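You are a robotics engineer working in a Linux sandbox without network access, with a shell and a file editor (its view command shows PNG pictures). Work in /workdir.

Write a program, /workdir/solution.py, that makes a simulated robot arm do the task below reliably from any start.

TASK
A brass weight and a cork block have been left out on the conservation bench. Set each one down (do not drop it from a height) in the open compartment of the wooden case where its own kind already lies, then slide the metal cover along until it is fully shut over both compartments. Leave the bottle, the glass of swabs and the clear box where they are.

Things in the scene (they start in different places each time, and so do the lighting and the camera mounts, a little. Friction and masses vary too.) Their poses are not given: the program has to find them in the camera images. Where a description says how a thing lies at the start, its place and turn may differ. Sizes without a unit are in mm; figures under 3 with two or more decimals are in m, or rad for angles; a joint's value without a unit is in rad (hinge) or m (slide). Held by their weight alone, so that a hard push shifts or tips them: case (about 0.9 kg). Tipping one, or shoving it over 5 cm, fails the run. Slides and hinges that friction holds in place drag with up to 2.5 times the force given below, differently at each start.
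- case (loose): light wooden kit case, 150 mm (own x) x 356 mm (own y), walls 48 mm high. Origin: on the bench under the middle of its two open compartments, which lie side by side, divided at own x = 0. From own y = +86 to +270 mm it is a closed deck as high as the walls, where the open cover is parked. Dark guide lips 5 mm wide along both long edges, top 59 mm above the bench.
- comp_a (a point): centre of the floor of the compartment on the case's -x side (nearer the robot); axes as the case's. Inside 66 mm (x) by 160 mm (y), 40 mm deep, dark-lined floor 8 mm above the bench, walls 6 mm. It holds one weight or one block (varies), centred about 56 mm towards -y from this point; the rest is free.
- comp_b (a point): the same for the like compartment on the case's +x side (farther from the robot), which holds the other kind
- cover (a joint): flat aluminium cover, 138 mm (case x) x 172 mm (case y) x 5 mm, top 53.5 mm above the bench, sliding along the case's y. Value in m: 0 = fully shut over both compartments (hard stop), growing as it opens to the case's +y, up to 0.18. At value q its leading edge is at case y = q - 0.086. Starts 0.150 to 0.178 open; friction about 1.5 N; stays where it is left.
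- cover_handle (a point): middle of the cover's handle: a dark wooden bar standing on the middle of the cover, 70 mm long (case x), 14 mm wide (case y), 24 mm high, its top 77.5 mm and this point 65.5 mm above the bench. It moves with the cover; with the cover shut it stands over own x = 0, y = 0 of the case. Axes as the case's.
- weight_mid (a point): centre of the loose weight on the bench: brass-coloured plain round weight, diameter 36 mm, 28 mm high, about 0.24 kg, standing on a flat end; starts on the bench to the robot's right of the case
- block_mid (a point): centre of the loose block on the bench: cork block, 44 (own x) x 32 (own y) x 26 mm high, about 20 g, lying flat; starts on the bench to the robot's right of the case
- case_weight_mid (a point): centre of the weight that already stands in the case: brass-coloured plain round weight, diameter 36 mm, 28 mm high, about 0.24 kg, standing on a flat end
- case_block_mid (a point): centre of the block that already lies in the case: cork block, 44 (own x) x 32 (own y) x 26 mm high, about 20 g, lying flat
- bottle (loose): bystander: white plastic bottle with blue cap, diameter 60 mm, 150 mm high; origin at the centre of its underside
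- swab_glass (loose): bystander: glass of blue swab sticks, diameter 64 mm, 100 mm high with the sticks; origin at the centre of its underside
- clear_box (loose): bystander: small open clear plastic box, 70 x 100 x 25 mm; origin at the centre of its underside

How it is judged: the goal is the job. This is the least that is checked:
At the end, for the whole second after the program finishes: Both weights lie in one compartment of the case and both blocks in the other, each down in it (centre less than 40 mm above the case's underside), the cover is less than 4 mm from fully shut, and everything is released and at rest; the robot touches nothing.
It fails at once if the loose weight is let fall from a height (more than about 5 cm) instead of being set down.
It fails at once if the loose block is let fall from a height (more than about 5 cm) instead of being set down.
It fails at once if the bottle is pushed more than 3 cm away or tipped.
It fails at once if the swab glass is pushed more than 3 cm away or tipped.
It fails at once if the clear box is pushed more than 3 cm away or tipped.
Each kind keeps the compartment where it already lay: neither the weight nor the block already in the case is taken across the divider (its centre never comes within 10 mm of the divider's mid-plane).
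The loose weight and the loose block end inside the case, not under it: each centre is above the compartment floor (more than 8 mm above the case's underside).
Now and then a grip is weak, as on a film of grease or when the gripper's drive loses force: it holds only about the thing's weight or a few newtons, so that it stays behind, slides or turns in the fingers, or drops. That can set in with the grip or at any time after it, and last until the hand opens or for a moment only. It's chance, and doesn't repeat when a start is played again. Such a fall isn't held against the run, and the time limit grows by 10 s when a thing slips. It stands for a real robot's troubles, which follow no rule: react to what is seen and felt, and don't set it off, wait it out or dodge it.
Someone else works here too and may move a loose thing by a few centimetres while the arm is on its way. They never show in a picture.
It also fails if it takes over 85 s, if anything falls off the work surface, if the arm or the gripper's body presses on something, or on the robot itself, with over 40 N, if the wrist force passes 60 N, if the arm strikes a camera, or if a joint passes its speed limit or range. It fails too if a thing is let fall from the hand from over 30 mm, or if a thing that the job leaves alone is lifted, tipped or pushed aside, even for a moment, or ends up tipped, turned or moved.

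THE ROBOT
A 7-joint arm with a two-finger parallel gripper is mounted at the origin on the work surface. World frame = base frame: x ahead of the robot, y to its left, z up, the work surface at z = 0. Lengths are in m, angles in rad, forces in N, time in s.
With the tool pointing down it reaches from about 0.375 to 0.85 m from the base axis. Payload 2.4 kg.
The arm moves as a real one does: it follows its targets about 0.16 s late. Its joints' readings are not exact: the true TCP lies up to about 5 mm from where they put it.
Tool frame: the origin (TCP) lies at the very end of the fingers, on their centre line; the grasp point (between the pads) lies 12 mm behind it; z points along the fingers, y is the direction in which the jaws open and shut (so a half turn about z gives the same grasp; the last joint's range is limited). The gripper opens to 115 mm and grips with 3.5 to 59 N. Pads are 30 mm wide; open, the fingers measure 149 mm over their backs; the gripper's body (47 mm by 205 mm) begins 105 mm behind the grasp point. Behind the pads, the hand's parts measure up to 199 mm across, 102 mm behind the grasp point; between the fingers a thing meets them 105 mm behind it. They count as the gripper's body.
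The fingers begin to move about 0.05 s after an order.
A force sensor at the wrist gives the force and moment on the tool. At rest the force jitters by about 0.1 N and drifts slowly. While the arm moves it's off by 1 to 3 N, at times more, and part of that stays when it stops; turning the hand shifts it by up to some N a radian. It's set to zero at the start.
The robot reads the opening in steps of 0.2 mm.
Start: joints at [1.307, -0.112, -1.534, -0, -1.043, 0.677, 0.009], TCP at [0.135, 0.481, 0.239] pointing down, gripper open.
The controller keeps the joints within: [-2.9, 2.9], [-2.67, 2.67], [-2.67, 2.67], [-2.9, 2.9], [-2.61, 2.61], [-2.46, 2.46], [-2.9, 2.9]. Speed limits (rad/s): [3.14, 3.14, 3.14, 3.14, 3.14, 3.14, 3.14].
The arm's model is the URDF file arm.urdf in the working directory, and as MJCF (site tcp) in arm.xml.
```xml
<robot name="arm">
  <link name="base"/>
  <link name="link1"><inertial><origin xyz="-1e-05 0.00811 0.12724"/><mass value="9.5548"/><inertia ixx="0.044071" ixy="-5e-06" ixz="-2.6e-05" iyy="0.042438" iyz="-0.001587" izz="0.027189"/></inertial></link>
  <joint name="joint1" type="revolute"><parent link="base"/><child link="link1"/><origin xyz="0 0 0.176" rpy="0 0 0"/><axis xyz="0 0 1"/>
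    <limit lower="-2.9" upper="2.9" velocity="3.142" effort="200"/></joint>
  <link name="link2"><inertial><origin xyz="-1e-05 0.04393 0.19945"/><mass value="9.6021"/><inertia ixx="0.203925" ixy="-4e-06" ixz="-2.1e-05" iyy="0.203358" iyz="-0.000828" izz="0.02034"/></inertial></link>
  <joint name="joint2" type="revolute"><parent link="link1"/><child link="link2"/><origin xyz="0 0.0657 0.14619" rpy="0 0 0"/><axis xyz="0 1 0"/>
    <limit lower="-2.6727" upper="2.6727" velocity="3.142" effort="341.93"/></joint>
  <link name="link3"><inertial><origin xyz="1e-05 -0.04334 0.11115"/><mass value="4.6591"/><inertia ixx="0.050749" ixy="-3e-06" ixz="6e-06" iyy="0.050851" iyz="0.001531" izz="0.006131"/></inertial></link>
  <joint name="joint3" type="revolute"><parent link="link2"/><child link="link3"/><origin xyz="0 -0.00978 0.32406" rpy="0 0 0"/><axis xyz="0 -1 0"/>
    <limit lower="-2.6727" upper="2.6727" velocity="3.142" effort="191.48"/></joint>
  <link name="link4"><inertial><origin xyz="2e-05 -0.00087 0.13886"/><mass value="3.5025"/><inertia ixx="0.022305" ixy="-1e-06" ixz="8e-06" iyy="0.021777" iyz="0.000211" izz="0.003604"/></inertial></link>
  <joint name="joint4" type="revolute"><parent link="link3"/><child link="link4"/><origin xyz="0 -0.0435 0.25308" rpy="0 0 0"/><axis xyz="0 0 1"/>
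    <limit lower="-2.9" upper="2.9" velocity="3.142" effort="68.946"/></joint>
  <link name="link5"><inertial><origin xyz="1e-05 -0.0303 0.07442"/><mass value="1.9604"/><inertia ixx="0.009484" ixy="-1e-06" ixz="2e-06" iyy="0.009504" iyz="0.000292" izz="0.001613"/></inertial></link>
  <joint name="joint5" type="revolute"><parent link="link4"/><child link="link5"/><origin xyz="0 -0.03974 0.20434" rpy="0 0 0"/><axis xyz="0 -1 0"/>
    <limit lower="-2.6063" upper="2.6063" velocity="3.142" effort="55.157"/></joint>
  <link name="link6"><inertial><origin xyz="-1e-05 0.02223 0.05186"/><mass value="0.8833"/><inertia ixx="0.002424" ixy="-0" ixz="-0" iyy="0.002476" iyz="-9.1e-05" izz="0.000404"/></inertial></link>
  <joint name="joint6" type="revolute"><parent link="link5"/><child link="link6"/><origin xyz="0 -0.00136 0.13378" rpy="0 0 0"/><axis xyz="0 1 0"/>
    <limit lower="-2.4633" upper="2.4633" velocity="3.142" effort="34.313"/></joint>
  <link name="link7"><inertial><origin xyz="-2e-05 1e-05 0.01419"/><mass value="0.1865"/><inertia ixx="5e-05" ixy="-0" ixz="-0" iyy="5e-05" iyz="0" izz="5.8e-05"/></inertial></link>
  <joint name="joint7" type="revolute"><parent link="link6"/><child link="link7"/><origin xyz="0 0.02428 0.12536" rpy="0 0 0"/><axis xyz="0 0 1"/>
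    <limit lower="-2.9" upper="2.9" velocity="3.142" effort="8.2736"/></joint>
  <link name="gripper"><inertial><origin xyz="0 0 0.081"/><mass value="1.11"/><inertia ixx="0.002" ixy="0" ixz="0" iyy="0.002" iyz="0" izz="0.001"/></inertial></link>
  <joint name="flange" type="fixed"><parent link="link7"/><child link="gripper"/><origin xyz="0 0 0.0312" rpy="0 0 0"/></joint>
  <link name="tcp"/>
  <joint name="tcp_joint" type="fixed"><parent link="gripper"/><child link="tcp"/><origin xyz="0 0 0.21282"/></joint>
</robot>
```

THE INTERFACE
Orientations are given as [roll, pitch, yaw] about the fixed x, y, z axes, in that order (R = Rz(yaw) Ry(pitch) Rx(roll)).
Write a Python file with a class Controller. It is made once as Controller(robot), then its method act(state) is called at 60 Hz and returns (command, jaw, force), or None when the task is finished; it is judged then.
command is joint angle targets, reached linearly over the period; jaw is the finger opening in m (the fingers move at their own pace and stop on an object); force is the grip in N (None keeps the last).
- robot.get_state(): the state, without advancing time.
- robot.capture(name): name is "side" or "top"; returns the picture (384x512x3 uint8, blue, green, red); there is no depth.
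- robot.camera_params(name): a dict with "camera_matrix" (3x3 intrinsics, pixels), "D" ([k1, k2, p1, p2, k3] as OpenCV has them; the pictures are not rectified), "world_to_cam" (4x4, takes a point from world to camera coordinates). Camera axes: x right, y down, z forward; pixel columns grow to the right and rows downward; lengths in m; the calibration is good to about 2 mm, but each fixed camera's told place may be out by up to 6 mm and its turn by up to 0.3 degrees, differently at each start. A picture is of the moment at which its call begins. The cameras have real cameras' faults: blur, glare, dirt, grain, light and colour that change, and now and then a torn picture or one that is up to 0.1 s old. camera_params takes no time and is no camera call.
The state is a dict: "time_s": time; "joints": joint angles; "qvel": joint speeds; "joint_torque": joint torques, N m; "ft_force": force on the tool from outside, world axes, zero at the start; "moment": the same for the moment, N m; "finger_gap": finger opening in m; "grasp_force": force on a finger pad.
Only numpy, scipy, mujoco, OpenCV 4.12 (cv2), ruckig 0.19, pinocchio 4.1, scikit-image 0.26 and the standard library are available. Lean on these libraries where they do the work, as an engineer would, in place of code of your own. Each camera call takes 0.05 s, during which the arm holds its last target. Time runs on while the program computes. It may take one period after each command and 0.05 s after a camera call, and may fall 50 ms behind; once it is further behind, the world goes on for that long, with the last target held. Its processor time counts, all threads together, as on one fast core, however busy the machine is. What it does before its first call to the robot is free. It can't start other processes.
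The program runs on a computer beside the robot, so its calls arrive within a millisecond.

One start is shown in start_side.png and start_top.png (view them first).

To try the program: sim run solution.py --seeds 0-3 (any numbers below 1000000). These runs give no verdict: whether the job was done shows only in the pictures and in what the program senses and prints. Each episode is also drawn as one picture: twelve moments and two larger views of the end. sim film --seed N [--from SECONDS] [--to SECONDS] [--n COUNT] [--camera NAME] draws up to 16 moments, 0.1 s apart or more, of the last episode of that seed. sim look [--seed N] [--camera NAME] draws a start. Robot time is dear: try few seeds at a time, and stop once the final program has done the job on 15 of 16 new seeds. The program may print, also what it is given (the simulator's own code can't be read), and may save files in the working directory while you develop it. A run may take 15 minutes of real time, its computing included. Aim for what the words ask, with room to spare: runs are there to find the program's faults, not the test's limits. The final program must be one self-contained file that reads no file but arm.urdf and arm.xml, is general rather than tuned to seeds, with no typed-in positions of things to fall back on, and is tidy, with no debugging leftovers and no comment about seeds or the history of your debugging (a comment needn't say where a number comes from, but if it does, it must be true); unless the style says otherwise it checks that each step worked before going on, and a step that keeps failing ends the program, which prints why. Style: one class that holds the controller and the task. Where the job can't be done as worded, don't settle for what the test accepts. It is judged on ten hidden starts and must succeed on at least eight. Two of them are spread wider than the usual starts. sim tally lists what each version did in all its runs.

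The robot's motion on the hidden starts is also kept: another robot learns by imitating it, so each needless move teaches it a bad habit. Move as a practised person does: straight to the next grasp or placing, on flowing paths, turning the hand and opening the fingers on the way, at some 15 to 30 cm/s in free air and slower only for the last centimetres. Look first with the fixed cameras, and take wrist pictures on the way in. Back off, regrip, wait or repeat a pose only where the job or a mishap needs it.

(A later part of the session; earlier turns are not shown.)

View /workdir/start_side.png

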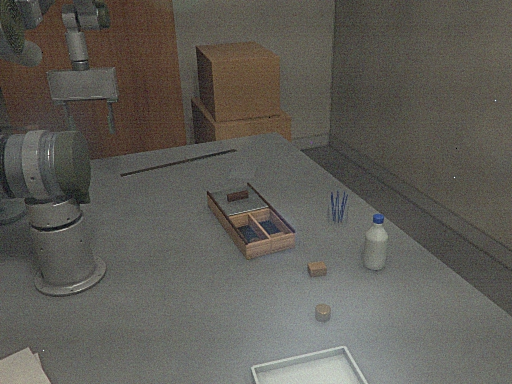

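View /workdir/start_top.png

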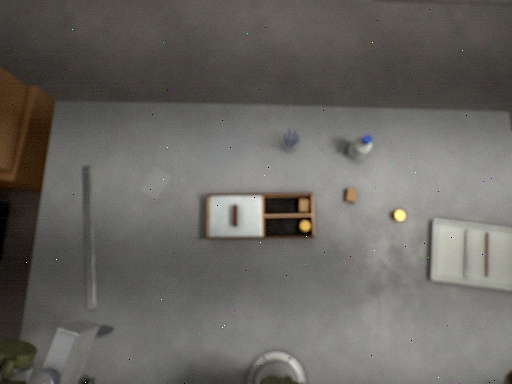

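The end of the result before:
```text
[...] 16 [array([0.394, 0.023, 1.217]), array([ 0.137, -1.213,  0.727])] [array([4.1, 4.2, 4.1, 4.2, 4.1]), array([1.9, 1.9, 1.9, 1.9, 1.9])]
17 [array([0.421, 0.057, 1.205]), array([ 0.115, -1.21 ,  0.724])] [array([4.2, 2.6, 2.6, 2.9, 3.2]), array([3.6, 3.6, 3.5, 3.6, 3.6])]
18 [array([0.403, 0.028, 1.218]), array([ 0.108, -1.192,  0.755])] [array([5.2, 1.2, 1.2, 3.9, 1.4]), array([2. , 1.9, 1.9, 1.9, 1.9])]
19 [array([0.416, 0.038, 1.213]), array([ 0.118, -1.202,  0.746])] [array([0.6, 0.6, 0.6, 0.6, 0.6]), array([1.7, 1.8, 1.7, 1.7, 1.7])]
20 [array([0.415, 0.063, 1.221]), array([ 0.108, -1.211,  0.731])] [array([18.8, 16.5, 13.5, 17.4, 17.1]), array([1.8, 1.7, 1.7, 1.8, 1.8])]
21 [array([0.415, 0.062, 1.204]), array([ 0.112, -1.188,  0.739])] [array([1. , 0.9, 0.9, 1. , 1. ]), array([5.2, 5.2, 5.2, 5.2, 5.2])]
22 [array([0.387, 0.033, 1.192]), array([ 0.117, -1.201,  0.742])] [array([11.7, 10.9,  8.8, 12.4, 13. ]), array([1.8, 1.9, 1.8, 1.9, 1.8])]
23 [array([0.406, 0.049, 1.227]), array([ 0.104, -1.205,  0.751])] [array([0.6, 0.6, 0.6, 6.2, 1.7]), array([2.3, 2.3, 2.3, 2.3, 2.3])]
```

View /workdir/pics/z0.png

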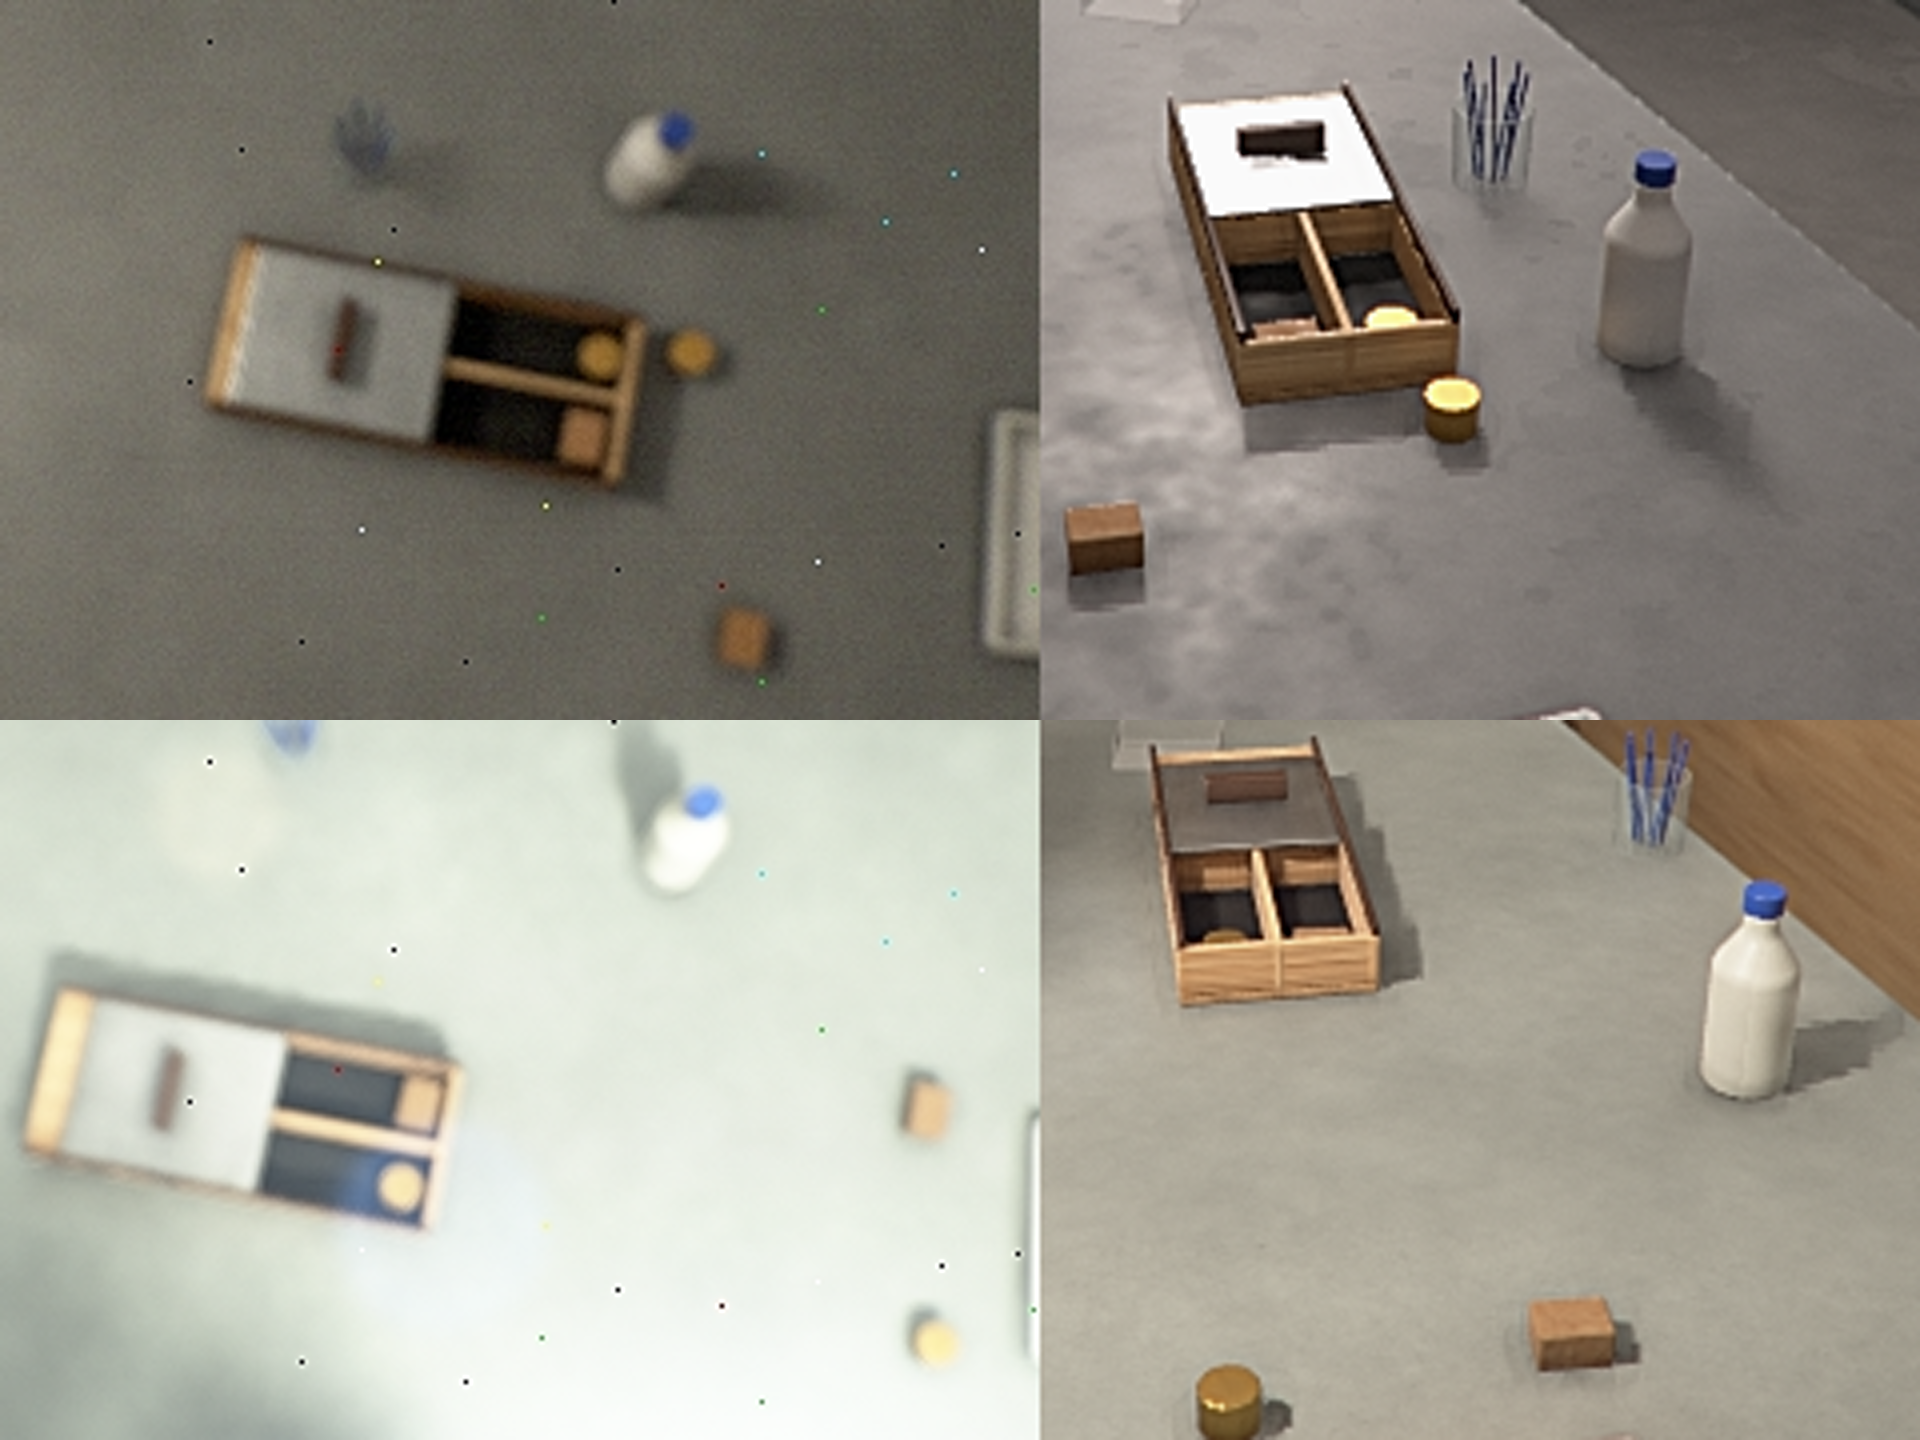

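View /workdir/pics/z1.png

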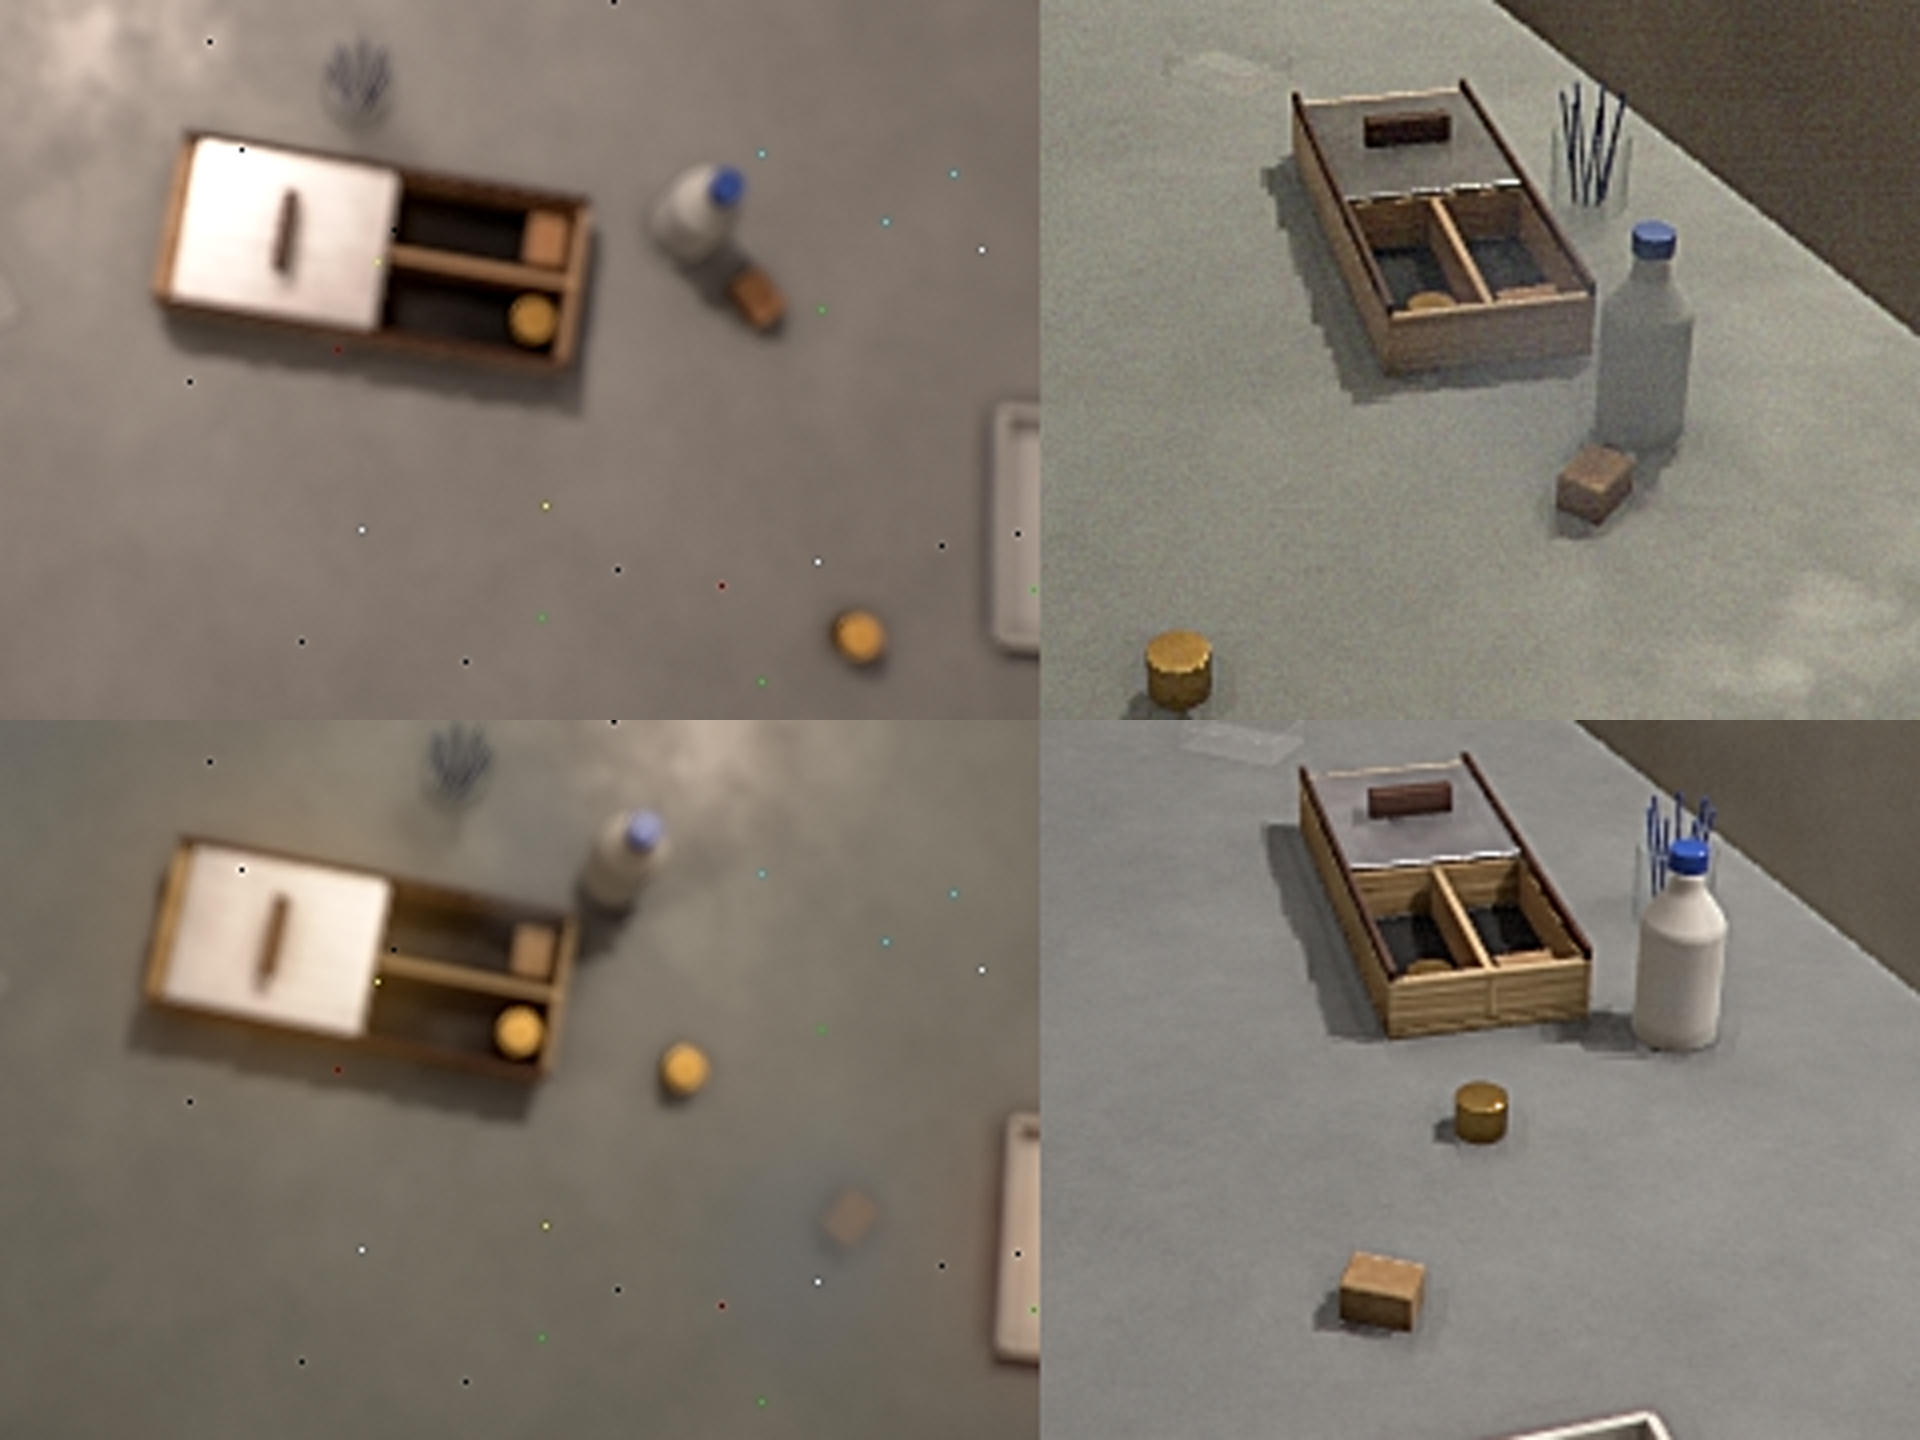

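```bash
cd /workdir; cat > v0.py <<'E'
import pickle,cv2,numpy as np,time
cv2.setNumThreads(1)
def proj(cam,P):
    T=cam['world_to_cam'];K=cam['camera_matrix'];k1,k2,p1,p2,k3=cam['D']
    c=P@T[:3,:3].T+T[:3,3];x=c[...,0]/c[...,2];y=c[...,1]/c[...,2];r=x*x+y*y
    f=1+r*(k1+r*(k2+r*k3))
    return np.stack([K[0,0]*(x*f+2*p1*x*y+p2*(r+2*x*x))+K[0,2],K[1,1]*(y*f+p1*(r+2*y*y)+2*p2*x*y)+K[1,2]],-1)
def feat(cam,ims):
    im=np.median(ims,0).astype(np.uint8)
    return im
if __name__=='__main__':
  out=[]
  for i in range(24):
    d=pickle.load(open(f'data/s{i}.pkl','rb'))
    row=[]
    for n in('top','side'):
        im=np.mean(d[n][:2],0).astype(np.uint8)
        if n=='top': im=cv2.medianBlur(im,3)
        X,Y=np.meshgrid(np.arange(.9,.2,-.004),np.arange(.35,-.55,-.004),indexing='ij')
        uv=proj(d['cam'][n],np.stack([X,Y,X*0+.015],-1)).astype(np.float32)
        r=cv2.remap(im,uv,None,cv2.INTER_LINEAR).astype(np.float32)
        bg=cv2.medianBlur(r.astype(np.uint8),61).astype(np.float32)+4
        f=(r+4)/bg
        w=(f[...,2]-f[...,0])/(0.5*f.mean(2)+.5)
        row.append(np.clip(w*250+60,0,255).astype(np.uint8))
    out.append(np.hstack(row))
  cv2.imwrite('pics/w.png',np.vstack([np.hstack(out[r*4:r*4+4]) for r in range(6)]))
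E
python3 v0.py
```

View /workdir/pics/w.png

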